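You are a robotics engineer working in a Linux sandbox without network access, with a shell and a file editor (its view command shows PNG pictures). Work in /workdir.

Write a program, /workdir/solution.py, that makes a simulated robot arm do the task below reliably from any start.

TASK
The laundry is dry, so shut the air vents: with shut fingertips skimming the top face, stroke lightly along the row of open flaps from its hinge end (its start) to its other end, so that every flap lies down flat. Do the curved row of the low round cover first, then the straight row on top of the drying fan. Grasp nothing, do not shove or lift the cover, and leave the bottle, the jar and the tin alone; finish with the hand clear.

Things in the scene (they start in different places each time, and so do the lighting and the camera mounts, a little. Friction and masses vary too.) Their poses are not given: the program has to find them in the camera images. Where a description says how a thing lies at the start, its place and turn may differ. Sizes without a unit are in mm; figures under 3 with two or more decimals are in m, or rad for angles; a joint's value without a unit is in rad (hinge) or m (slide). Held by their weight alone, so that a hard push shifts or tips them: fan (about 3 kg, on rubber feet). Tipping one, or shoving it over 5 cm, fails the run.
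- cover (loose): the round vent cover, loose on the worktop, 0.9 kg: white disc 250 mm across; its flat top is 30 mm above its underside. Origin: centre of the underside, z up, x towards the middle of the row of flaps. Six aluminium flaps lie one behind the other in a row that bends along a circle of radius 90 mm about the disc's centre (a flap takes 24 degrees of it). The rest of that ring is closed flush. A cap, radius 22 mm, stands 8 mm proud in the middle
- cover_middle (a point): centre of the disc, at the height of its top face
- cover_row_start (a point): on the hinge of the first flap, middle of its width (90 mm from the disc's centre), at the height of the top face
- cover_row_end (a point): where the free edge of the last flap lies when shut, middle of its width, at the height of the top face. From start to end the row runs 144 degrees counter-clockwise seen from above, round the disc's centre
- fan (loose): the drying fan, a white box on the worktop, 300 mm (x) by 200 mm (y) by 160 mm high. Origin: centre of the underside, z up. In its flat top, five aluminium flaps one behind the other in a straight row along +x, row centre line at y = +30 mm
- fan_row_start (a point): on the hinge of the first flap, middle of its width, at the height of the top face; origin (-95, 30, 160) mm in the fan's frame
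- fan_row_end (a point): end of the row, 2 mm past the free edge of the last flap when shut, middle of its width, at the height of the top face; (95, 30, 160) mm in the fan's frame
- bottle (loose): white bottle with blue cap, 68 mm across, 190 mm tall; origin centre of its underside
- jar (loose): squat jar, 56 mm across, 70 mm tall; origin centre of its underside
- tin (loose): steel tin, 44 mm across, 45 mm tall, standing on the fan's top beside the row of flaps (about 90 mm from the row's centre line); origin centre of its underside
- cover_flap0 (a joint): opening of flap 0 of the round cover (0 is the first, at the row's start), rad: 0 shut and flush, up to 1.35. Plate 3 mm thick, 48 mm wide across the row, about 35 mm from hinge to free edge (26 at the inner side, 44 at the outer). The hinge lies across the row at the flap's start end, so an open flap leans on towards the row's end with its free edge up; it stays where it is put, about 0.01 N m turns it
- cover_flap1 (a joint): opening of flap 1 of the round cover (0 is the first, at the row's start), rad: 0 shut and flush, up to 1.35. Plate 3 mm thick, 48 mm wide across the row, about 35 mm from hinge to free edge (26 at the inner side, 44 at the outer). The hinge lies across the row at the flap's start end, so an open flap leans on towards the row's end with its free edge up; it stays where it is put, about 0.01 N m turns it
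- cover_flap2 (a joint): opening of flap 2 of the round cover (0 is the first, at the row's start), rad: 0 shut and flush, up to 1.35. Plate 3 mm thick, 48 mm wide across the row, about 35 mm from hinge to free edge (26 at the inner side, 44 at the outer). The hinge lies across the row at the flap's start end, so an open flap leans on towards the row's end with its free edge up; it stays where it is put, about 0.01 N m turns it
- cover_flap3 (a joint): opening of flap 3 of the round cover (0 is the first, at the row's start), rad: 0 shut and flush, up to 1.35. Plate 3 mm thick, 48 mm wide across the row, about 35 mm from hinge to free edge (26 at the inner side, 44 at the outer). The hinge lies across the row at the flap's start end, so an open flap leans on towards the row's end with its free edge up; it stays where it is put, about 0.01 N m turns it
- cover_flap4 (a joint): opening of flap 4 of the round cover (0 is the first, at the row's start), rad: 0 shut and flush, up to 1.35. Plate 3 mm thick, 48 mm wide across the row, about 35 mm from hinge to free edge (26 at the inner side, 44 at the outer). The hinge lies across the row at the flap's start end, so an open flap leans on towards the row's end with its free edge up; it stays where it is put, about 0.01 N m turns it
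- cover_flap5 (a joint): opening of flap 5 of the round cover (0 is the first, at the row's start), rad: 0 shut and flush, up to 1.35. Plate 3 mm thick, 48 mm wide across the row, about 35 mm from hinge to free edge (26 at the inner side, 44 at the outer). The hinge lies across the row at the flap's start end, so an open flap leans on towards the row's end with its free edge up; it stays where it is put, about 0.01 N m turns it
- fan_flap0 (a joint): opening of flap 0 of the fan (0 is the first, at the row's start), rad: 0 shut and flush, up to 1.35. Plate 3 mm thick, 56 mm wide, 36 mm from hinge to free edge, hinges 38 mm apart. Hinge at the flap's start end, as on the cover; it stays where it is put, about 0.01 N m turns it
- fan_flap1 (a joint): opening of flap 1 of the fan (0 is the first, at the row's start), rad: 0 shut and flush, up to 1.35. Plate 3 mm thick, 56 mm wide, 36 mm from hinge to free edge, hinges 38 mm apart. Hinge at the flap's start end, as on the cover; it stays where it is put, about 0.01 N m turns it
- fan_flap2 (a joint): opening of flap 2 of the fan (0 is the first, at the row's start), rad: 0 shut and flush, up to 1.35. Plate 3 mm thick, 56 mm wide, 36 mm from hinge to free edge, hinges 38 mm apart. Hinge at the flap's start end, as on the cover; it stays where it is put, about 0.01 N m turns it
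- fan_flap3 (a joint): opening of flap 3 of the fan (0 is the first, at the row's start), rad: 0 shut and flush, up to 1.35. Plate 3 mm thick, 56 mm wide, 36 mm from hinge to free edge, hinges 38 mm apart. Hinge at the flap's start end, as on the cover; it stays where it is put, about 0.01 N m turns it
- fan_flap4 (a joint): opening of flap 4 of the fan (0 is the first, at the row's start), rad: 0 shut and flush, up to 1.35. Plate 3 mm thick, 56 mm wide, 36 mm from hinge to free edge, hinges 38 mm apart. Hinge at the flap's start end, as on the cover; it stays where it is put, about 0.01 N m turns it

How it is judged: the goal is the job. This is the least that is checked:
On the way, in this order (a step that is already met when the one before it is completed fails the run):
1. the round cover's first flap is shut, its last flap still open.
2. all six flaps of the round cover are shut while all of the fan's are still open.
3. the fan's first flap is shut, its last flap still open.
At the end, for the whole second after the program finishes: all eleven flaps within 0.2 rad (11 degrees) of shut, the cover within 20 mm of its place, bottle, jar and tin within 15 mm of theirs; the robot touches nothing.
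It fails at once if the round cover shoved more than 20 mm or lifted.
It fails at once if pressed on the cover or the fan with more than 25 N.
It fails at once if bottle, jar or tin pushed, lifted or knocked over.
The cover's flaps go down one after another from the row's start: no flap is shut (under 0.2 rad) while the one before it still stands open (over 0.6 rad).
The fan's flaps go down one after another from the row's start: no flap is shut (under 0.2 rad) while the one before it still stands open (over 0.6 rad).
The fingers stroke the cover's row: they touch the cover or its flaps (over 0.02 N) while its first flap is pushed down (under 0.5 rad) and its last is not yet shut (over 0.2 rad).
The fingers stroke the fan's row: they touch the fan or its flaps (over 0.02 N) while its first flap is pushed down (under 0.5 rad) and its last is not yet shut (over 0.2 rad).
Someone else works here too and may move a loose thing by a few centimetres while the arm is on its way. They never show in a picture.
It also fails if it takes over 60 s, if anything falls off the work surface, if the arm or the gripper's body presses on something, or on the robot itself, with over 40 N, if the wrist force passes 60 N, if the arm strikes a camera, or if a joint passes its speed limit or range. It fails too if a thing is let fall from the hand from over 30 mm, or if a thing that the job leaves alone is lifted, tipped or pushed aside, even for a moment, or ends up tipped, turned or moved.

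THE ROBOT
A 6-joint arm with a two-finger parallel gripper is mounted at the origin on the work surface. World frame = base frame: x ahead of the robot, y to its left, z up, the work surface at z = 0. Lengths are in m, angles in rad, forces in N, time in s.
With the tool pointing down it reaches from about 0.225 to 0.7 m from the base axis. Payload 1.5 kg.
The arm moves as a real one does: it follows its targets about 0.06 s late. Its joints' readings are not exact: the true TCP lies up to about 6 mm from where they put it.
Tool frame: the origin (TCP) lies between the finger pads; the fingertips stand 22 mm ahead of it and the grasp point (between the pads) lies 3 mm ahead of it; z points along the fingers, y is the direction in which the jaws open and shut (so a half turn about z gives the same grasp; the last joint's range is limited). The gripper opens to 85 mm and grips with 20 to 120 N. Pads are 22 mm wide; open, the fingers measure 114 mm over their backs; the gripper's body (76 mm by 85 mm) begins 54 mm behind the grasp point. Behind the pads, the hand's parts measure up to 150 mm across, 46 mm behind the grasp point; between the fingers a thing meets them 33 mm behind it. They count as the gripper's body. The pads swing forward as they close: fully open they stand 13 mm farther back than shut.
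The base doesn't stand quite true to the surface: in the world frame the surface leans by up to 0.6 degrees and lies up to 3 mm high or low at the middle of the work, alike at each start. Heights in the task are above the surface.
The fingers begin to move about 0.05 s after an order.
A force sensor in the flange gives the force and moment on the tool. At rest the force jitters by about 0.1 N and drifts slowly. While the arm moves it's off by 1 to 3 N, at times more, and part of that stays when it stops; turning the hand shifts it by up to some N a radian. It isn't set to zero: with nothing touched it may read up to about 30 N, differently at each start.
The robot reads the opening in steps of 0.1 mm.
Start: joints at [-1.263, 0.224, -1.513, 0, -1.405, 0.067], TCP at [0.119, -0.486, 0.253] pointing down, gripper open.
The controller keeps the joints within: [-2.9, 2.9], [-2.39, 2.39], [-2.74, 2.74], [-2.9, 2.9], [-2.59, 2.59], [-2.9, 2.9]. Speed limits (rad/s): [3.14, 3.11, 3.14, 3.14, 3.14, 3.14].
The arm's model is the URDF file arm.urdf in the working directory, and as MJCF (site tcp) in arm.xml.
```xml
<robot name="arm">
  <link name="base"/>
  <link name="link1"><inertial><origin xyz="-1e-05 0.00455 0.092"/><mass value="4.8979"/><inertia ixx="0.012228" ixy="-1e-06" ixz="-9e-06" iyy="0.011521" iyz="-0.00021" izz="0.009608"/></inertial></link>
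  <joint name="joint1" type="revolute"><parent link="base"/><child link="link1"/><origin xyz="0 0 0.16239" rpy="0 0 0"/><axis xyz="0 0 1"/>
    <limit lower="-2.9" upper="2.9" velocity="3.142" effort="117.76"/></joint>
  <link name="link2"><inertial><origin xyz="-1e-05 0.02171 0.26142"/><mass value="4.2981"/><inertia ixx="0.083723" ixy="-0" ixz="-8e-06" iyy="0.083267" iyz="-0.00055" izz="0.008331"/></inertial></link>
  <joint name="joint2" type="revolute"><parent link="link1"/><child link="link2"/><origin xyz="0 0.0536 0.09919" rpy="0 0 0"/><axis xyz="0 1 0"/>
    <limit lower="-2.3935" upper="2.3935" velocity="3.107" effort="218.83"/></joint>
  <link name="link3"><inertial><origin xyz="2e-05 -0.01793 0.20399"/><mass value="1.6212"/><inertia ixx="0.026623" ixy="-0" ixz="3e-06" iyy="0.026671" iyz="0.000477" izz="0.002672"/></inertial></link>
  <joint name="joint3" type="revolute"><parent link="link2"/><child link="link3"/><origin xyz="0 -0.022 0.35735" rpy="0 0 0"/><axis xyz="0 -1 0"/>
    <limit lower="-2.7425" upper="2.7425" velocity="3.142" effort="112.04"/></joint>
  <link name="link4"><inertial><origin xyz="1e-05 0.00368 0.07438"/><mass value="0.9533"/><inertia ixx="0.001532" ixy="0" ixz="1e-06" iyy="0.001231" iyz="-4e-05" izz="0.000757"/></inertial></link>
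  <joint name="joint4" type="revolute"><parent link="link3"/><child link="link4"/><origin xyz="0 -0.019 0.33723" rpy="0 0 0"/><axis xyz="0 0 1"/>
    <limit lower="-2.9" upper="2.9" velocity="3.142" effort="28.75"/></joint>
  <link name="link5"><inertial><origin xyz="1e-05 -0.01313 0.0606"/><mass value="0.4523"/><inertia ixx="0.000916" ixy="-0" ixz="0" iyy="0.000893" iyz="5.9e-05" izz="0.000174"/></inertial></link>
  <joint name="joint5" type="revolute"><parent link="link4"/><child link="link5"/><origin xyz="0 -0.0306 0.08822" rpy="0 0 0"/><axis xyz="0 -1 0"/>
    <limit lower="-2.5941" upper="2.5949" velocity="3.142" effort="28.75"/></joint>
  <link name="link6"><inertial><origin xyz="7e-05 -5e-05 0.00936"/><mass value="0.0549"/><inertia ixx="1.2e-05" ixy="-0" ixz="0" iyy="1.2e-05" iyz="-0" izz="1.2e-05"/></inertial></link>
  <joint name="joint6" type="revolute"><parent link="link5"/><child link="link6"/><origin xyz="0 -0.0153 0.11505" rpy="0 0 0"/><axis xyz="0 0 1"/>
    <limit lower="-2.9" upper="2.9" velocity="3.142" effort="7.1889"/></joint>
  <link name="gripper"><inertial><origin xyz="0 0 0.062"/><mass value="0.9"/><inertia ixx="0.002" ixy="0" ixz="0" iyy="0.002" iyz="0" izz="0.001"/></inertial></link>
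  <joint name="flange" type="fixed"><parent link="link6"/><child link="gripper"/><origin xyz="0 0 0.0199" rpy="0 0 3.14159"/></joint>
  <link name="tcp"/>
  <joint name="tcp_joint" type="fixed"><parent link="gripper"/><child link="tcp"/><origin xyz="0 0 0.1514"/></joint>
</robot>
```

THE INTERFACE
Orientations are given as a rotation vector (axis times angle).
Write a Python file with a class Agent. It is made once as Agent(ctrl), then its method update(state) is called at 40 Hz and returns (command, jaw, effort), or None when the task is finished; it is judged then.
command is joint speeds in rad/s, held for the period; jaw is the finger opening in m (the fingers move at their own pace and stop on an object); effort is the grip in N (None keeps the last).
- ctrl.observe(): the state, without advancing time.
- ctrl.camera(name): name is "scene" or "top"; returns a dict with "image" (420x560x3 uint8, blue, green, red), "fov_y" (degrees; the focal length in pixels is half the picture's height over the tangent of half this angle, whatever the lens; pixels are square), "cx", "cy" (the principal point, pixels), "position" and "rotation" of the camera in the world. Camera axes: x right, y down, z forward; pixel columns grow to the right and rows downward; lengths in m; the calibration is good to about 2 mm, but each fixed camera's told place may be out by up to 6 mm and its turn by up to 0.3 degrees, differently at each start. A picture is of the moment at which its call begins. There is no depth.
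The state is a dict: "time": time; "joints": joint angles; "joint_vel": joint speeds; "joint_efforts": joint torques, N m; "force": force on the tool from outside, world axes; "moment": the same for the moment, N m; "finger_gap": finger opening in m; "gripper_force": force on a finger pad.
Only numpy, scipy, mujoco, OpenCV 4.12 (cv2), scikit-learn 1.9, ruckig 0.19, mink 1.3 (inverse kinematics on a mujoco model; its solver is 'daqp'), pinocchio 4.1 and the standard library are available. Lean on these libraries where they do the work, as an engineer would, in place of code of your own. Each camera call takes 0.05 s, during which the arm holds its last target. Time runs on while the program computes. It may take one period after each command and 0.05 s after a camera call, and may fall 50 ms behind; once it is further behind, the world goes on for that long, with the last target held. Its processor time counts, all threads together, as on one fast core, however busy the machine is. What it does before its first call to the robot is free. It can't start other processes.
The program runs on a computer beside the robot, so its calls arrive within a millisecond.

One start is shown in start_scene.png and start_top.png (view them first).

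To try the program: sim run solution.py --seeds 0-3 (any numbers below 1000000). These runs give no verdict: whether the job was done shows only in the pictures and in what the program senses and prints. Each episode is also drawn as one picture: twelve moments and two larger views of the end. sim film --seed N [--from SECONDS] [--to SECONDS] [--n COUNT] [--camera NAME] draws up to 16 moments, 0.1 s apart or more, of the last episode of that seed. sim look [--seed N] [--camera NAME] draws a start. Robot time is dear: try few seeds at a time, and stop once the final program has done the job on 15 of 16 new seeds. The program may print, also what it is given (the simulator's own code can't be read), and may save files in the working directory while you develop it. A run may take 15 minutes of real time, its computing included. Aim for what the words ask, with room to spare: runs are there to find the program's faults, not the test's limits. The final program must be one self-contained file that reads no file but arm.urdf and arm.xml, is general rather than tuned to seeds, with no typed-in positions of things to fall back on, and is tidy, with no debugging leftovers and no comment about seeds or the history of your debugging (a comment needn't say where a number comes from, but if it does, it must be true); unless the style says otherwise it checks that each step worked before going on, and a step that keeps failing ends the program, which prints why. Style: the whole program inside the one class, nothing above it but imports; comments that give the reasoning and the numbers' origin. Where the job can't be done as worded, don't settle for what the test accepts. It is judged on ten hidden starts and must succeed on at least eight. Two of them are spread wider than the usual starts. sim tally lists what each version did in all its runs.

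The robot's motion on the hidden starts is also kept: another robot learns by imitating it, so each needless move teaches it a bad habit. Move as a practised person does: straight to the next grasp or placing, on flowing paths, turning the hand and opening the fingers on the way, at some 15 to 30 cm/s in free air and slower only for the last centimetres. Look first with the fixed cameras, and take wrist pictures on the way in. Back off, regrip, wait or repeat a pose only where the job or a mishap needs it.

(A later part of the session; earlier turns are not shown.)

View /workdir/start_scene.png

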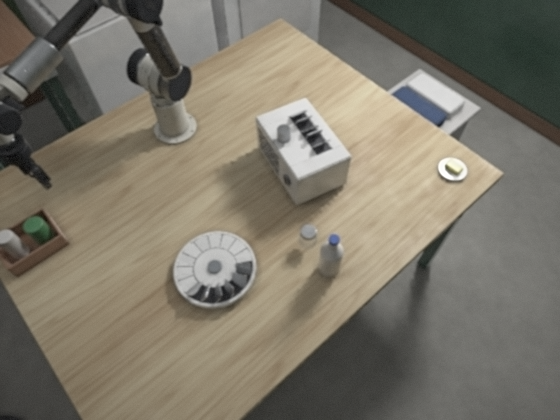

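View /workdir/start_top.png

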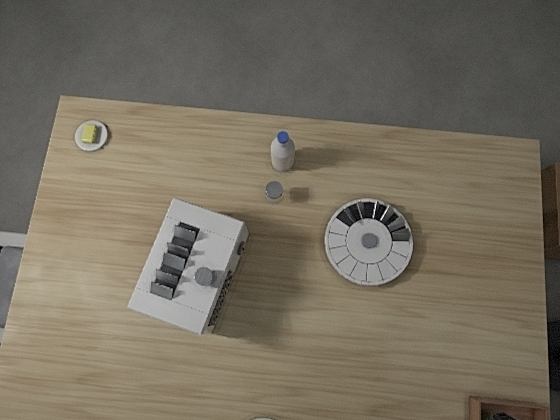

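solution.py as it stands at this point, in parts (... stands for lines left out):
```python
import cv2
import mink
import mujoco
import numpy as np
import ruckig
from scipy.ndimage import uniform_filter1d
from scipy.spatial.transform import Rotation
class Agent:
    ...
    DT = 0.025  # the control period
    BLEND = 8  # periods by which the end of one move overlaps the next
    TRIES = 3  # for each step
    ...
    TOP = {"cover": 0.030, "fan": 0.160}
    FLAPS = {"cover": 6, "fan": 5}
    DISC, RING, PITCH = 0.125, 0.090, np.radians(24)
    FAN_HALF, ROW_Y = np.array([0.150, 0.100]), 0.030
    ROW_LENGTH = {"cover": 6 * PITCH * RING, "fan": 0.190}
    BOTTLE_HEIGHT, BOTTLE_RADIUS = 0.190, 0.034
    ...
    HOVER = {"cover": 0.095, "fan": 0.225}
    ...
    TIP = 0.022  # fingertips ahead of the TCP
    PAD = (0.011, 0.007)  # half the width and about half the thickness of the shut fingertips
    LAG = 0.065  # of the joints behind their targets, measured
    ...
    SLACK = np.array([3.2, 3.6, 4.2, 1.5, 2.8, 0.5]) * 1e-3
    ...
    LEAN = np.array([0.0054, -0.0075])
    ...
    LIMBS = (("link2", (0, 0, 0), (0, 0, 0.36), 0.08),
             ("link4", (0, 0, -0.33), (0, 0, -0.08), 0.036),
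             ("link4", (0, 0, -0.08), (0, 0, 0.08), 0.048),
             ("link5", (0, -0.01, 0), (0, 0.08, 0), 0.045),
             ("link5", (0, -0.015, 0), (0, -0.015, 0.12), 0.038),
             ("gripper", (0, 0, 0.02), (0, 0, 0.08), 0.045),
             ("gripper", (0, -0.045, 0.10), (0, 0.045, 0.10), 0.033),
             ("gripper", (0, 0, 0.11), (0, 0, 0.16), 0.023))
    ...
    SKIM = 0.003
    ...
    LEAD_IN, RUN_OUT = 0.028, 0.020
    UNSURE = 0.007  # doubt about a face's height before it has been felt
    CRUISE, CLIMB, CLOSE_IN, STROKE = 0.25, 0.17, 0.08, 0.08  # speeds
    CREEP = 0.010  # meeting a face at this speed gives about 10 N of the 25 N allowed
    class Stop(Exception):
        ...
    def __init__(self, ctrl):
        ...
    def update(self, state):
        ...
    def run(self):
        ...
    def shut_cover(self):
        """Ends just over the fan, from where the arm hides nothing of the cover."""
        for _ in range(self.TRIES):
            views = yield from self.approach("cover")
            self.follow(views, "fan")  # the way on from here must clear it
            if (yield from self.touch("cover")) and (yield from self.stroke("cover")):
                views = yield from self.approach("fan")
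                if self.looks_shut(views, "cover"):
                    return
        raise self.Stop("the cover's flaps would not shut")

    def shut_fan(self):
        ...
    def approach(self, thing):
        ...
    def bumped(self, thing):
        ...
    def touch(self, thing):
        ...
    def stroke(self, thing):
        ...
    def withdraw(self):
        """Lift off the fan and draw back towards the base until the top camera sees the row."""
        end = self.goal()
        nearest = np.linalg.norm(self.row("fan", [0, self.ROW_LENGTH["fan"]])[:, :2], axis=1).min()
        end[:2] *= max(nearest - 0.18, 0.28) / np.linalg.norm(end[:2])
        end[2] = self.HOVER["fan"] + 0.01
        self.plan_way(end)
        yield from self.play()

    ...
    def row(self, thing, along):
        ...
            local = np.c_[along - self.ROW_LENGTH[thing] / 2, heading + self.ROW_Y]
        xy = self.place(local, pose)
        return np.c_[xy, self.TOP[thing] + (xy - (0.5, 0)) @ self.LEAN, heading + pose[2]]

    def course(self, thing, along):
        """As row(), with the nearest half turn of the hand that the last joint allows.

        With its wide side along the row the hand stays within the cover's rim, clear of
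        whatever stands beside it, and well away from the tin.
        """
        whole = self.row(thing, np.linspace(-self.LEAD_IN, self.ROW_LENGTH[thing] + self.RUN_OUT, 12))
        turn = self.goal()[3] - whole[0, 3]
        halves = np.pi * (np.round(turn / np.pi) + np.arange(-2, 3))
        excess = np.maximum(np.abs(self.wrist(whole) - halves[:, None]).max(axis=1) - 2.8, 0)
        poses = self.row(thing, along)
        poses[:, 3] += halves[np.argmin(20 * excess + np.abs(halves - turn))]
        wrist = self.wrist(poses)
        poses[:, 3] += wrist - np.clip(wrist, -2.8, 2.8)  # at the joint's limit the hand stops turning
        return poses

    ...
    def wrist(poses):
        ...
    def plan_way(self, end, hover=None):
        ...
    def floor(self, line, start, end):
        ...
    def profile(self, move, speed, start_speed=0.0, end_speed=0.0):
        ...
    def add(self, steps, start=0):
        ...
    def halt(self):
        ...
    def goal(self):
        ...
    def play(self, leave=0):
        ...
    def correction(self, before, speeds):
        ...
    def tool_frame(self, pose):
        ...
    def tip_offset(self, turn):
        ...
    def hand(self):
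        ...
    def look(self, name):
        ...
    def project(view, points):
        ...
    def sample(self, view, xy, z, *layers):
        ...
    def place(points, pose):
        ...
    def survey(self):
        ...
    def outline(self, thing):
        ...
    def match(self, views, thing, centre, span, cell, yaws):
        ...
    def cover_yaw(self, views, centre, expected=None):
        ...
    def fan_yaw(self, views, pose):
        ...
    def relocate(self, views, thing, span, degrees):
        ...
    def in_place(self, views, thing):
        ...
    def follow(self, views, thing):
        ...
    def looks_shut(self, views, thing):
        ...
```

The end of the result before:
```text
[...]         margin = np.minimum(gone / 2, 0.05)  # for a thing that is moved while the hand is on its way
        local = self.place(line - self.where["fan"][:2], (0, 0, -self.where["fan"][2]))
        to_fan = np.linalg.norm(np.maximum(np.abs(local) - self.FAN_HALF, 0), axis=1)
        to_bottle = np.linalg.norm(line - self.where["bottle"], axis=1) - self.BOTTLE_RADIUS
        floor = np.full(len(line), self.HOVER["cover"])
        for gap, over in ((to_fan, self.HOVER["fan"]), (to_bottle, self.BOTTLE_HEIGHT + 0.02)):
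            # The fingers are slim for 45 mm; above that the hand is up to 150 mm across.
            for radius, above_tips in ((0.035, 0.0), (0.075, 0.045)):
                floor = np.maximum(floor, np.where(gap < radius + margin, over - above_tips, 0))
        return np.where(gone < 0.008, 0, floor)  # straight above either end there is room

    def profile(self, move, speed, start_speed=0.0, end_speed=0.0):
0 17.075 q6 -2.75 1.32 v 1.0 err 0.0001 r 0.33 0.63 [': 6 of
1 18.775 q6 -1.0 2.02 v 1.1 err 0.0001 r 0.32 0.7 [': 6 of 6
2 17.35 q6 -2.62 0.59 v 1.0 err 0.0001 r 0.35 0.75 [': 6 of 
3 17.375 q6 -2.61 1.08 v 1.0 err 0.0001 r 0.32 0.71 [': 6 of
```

```bash
cd /workdir; python3 - <<'E'
s=open('solution.py').read()
for a,b in [("from where the arm hides nothing of the cover.","where the arm is out of the way of a look at the cover."),
("draw back towards the base until the top camera sees the row.","draw back towards the base, to give the top camera a view of the row."),
("""the hand stays within the cover's rim, clear of
        whatever stands beside it, and well away from the tin.""","""the hand hardly reaches past the cover's rim, so it
        clears whatever stands beside it, and it stays well away from the tin.""")]:
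    assert a in s; s=s.replace(a,b)
open('solution.py','w').write(s)
E
cat > dev/fin.py <<'E'
import sys,glob,cv2,numpy as np
ims=[]
for k in sys.argv[1:]:
    f=sorted(glob.glob(f'pics/film_*_{k}.png'))[-1]; im=cv2.imread(f)
    a=cv2.resize(im[:225,:300],(440,330))[20:300]; r=np.hstack([a[:,120:400],im[770:1050,90:550],im[740:1020,730:1090]]); cv2.putText(r,k,(5,25),0,.8,(0,0,255),2); ims.append(r)
cv2.imwrite('dev/f.png',np.vstack([np.hstack(ims[i:i+2]) for i in range(0,len(ims),2)]))
E
sim run solution.py --seeds 100-107 | grep -v drawn; python3 dev/fin.py 100 101 102 103 104 105 106 107
```

View /workdir/dev/f.png

```text
seed 100: ran (18.52 s)
  peaks (forces smoothed over 0.04 s; joint_speed as a share of its limit): {'wrist_N': 6.42, 'joint_speed': 0.37}
  printed:
    stroked the cover's row at most 3.1 mm over its face
    cover: 6 of 6 flaps in view, 0 open
    stroked the fan's row at most 3.5 mm over its face
    fan: 5 of 5 flaps in view, 0 open
    done: both rows are shut
seed 101: ran (20.12 s)
  peaks (forces smoothed over 0.04 s; joint_speed as a share of its limit): {'wrist_N': 8.83, 'joint_speed': 0.36}
  printed:
    stroked the cover's row at most 3.0 mm over its face
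    cover: 6 of 6 flaps in view, 0 open
    stroked the fan's row at most 3.3 mm over its face
    fan: 5 of 5 flaps in view, 0 open
    done: both rows are shut
seed 102: ran (19.35 s)
  peaks (forces smoothed over 0.04 s; joint_speed as a share of its limit): {'wrist_N': 9.93, 'joint_speed': 0.42}
  printed:
    stroked the cover's row at most 3.2 mm over its face
    cover: 6 of 6 flaps in view, 0 open
    stroked the fan's row at most 3.3 mm over its face
    fan: 5 of 5 flaps in view, 0 open
    done: both rows are shut
seed 103: ran (20.25 s)
  peaks (forces smoothed over 0.04 s; joint_speed as a share of its limit): {'wrist_N': 8.29, 'joint_speed': 0.27}
  printed:
    stroked the cover's row at most 3.1 mm over its face
    cover: 6 of 6 flaps in view, 0 open
    stroked the fan's row at most 3.4 mm over its face
    fan: 5 of 5 flaps in view, 0 open
    done: both rows are shut
seed 104: ran (19.65 s)
  peaks (forces smoothed over 0.04 s; joint_speed as a share of its limit): {'wrist_N': 6.27, 'joint_speed': 0.37}
  printed:
    stroked the cover's row at most 3.2 mm over its face
    cover: 6 of 6 flaps in view, 0 open
    stroked the fan's row at most 3.3 mm over its face
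    fan: 5 of 5 flaps in view, 0 open
    done: both rows are shut
seed 105: ran (19.32 s)
  peaks (forces smoothed over 0.04 s; joint_speed as a share of its limit): {'wrist_N': 6.11, 'joint_speed': 0.49}
  printed:
    stroked the cover's row at most 3.1 mm over its face
    cover: 6 of 6 flaps in view, 0 open
    stroked the fan's row at most 3.3 mm over its face
    fan: 5 of 5 flaps in view, 0 open
    done: both rows are shut
seed 106: ran (19.9 s)
  peaks (forces smoothed over 0.04 s; joint_speed as a share of its limit): {'wrist_N': 5.43, 'joint_speed': 0.41}
  printed:
    stroked the cover's row at most 3.2 mm over its face
    cover: 6 of 6 flaps in view, 0 open
    stroked the fan's row at most 3.6 mm over its face
    fan: 5 of 5 flaps in view, 0 open
    done: both rows are shut
seed 107: ran (17.5 s)
  peaks (forces smoothed over 0.04 s; joint_speed as a share of its limit): {'wrist_N': 7.56, 'joint_speed': 0.53}
  printed:
    stroked the cover's row at most 3.0 mm over its face
    cover: 6 of 6 flaps in view, 0 open
    stroked the fan's row at most 3.4 mm over its face
    fan: 5 of 5 flaps in view, 0 open
    done: both rows are shut
8 run
```

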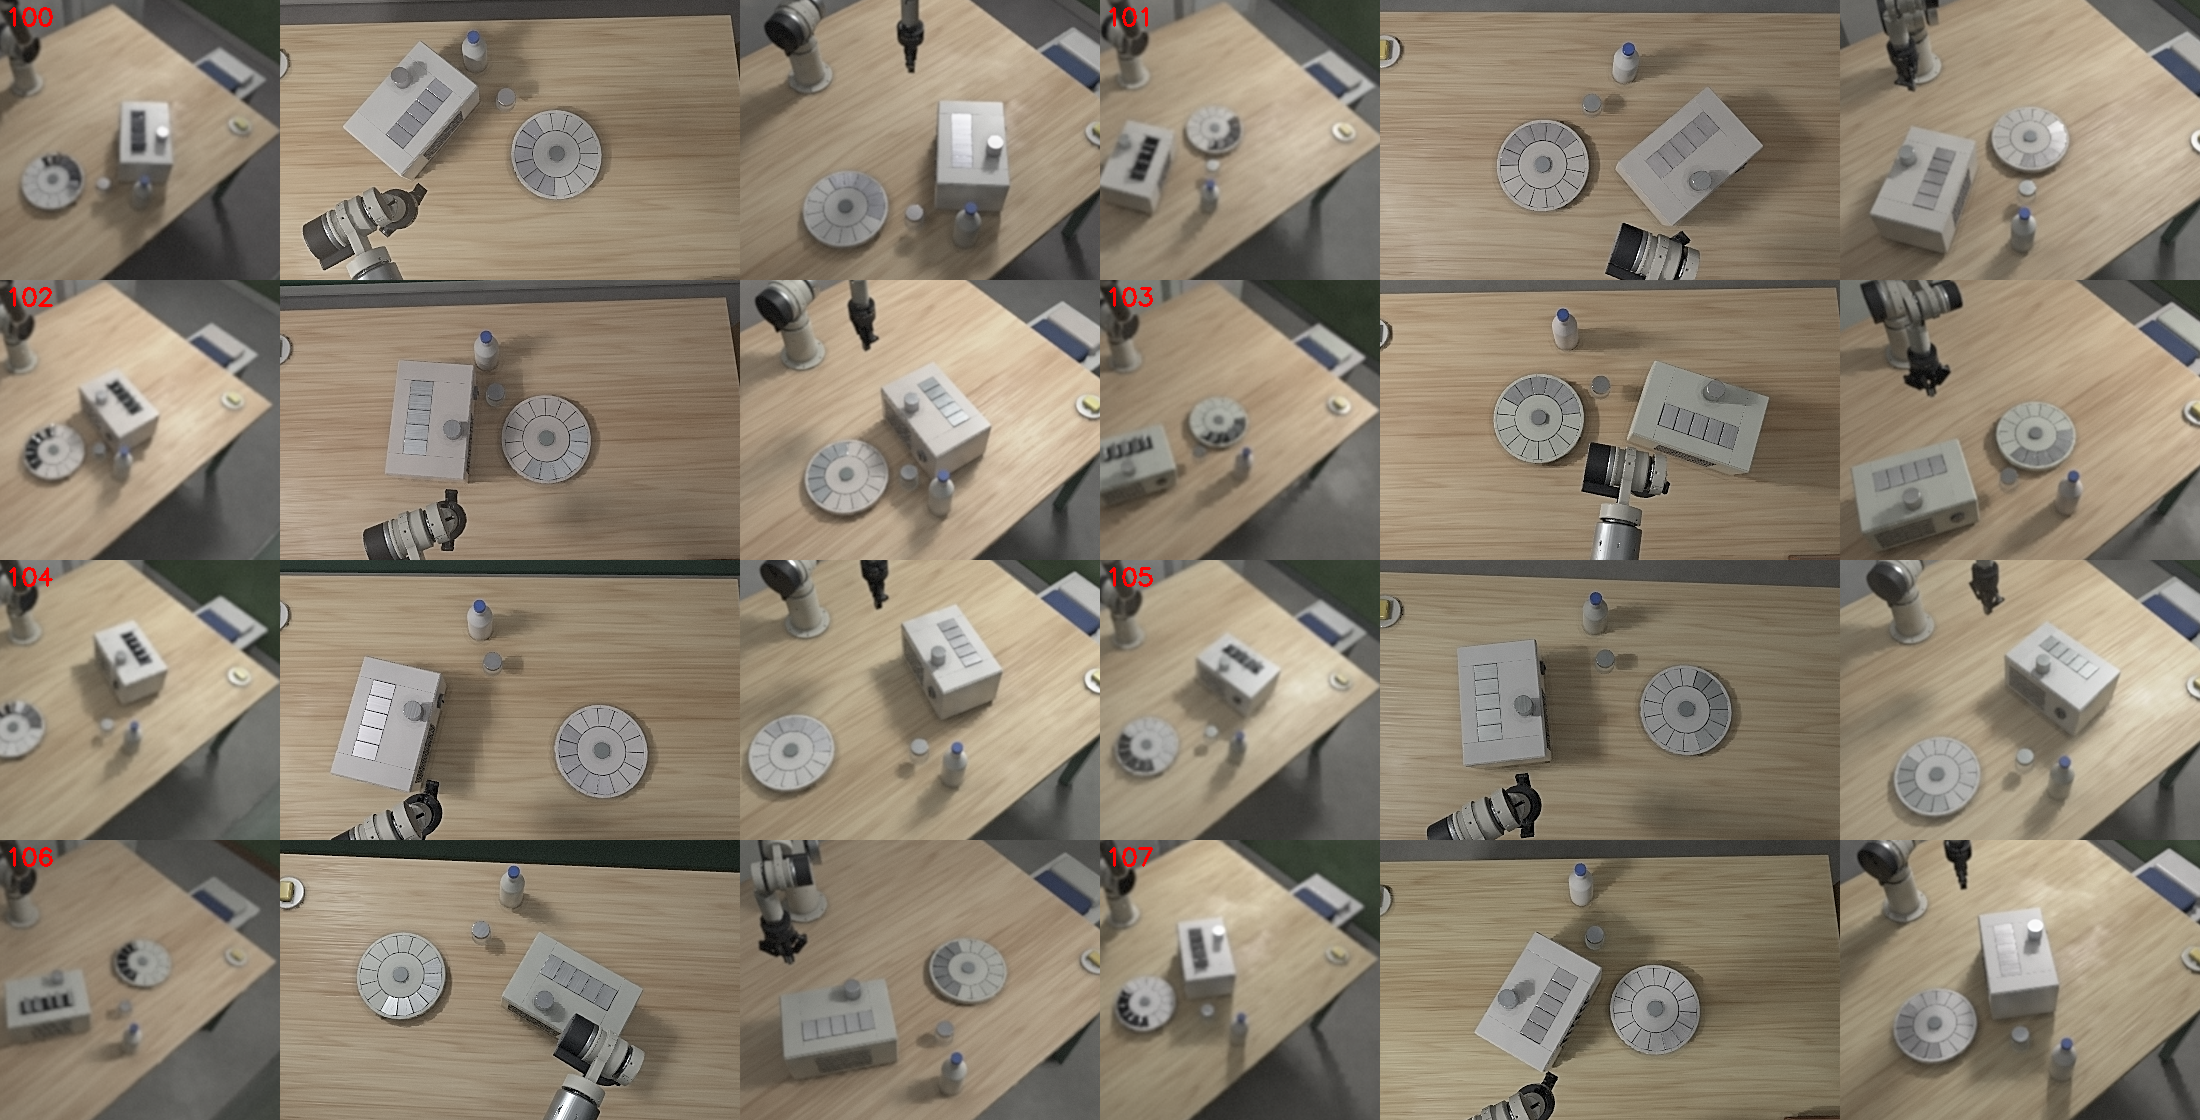

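```bash
cd /workdir; sim run solution.py --seeds 108-115 | grep -v drawn; python3 dev/fin.py 108 109 110 111 112 113 114 115; sim tally
```

View /workdir/dev/f.png

```text
seed 108: ran (18.1 s)
  peaks (forces smoothed over 0.04 s; joint_speed as a share of its limit): {'wrist_N': 4.84, 'joint_speed': 0.42}
  printed:
    stroked the cover's row at most 3.1 mm over its face
    cover: 6 of 6 flaps in view, 0 open
    stroked the fan's row at most 3.4 mm over its face
    fan: 5 of 5 flaps in view, 0 open
    done: both rows are shut
seed 109: ran (20.32 s)
  peaks (forces smoothed over 0.04 s; joint_speed as a share of its limit): {'wrist_N': 6.19, 'joint_speed': 0.39}
  printed:
    stroked the cover's row at most 3.0 mm over its face
    cover: 6 of 6 flaps in view, 0 open
    stroked the fan's row at most 3.3 mm over its face
    fan: 5 of 5 flaps in view, 0 open
    done: both rows are shut
seed 110: ran (19.87 s)
  peaks (forces smoothed over 0.04 s; joint_speed as a share of its limit): {'wrist_N': 12.71, 'joint_speed': 0.37}
  printed:
    stroked the cover's row at most 3.0 mm over its face
    cover: 6 of 6 flaps in view, 0 open
    stroked the fan's row at most 3.4 mm over its face
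    fan: 5 of 5 flaps in view, 0 open
    done: both rows are shut
seed 111: ran (18.92 s)
  peaks (forces smoothed over 0.04 s; joint_speed as a share of its limit): {'wrist_N': 7.98, 'joint_speed': 0.32}
  printed:
    stroked the cover's row at most 3.2 mm over its face
    cover: 6 of 6 flaps in view, 0 open
    stroked the fan's row at most 3.4 mm over its face
    fan: 5 of 5 flaps in view, 0 open
    done: both rows are shut
seed 112: ran (18.97 s)
  peaks (forces smoothed over 0.04 s; joint_speed as a share of its limit): {'wrist_N': 6.24, 'joint_speed': 0.48}
  printed:
    stroked the cover's row at most 3.1 mm over its face
    cover: 6 of 6 flaps in view, 0 open
    stroked the fan's row at most 3.5 mm over its face
    fan: 5 of 5 flaps in view, 0 open
    done: both rows are shut
seed 113: ran (18.72 s)
  peaks (forces smoothed over 0.04 s; joint_speed as a share of its limit): {'wrist_N': 6.06, 'joint_speed': 0.31}
  printed:
    stroked the cover's row at most 3.1 mm over its face
    cover: 6 of 6 flaps in view, 0 open
    stroked the fan's row at most 3.4 mm over its face
    fan: 5 of 5 flaps in view, 0 open
    done: both rows are shut
seed 114: ran (20.35 s)
  peaks (forces smoothed over 0.04 s; joint_speed as a share of its limit): {'wrist_N': 8.1, 'joint_speed': 0.4}
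  printed:
    stroked the cover's row at most 3.2 mm over its face
    cover: 6 of 6 flaps in view, 0 open
    stroked the fan's row at most 3.3 mm over its face
    fan: 5 of 5 flaps in view, 0 open
    done: both rows are shut
seed 115: ran (20.42 s)
  peaks (forces smoothed over 0.04 s; joint_speed as a share of its limit): {'wrist_N': 5.95, 'joint_speed': 0.33}
  printed:
    stroked the cover's row at most 3.2 mm over its face
    cover: 6 of 6 flaps in view, 0 open
    stroked the fan's row at most 3.3 mm over its face
    fan: 5 of 5 flaps in view, 0 open
    done: both rows are shut
8 run
version 1, dev/grab.py: 16 runs, on seeds 0-15; peak wrist force 0 N, highest fall 0 mm, largest shift of a thing to be left alone 0 mm
version 2, dev/logged.py: 2 runs, on seeds 0-1; peak wrist force 12 N, highest fall 0 mm, largest shift of a thing to be left alone 93 mm
version 3, dev/logged.py: 2 runs, on seeds 2-3; peak wrist force 9 N, highest fall 0 mm, largest shift of a thing to be left alone 1 mm
version 4, dev/logged.py: 6 runs, on seeds 20-25; peak wrist force 8 N, highest fall 0 mm, largest shift of a thing to be left alone 2 mm
version 5, dev/moved.py: 2 runs, on seeds 30-31; peak wrist force 8 N, highest fall 0 mm, largest shift of a thing to be left alone 1 mm
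version 6, dev/short.py: 1 runs, on seeds 32; peak wrist force 6 N, highest fall 0 mm, largest shift of a thing to be left alone 1 mm
version 7, solution.py as it stands: 16 runs, on seeds 100-115; peak wrist force 13 N, highest fall 0 mm, largest shift of a thing to be left alone 2 mm
```

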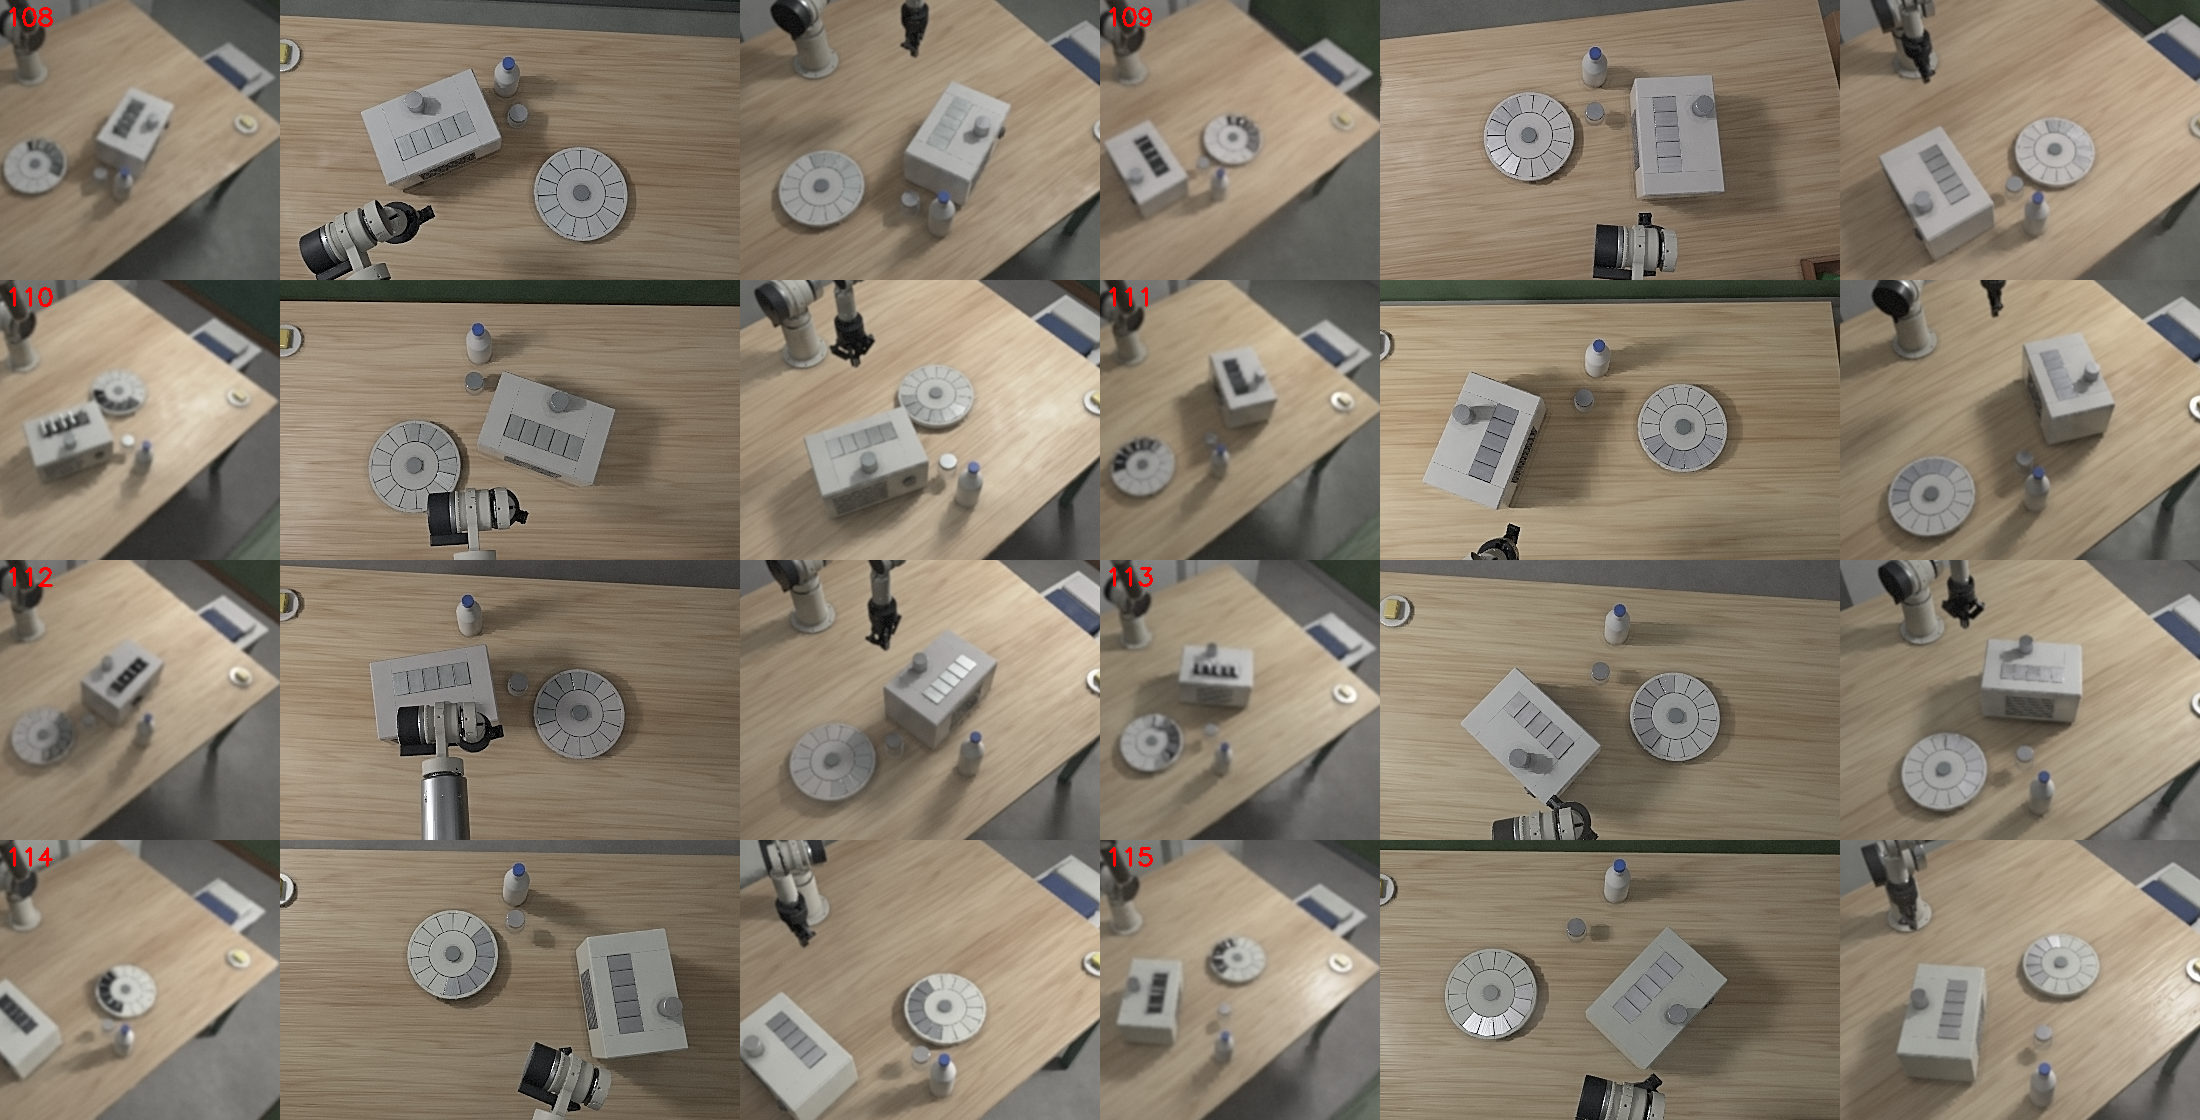

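```bash
cd /workdir; sim film --seed 110 --from 3 --to 12 --n 16 --camera scene | tee /tmp/o; cp $(grep -o '/workdir/pics/[^ ]*png' /tmp/o) dev/g.png; grep -n -i "seed\|dbg\|debug" solution.py; rm -rf __pycache__
```

View /workdir/dev/g.png

```text
picture: /workdir/pics/part_0_110.png
```

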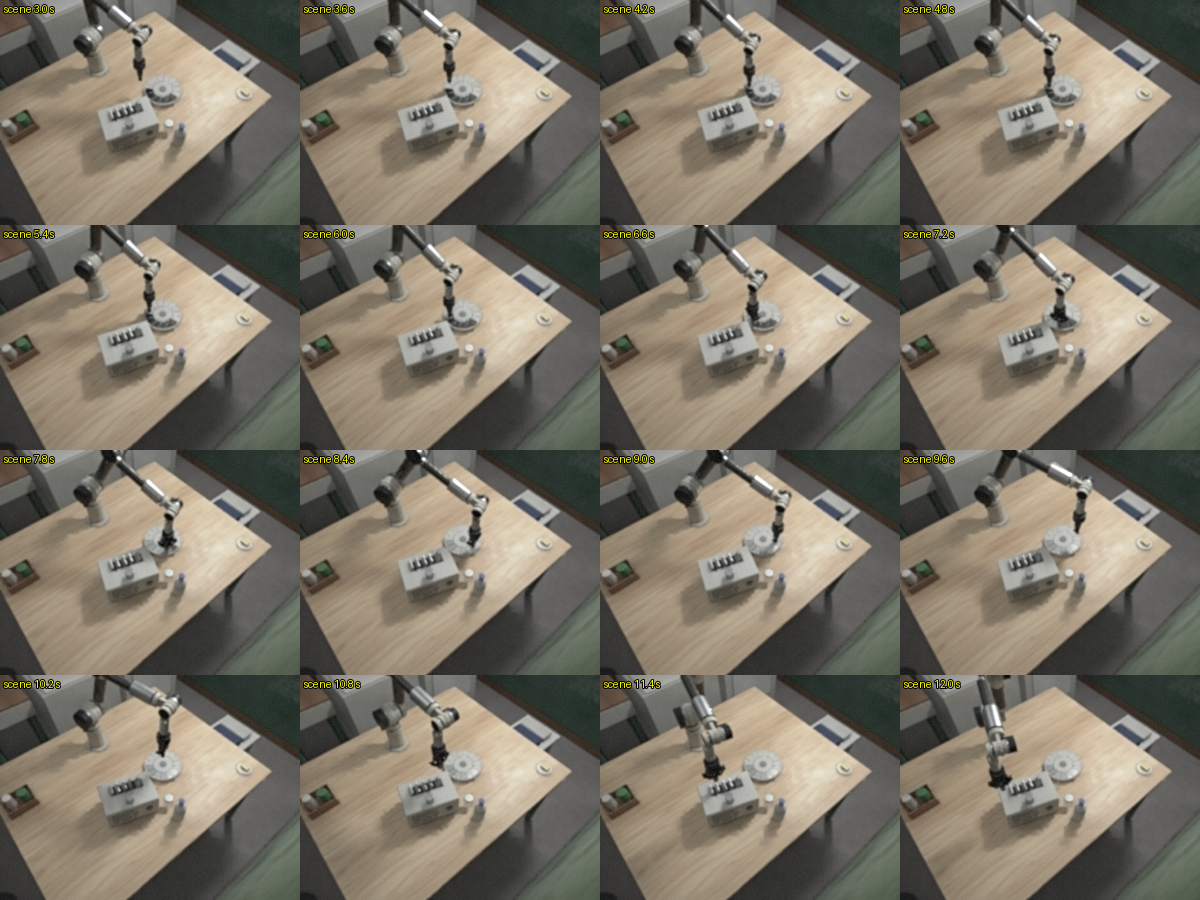

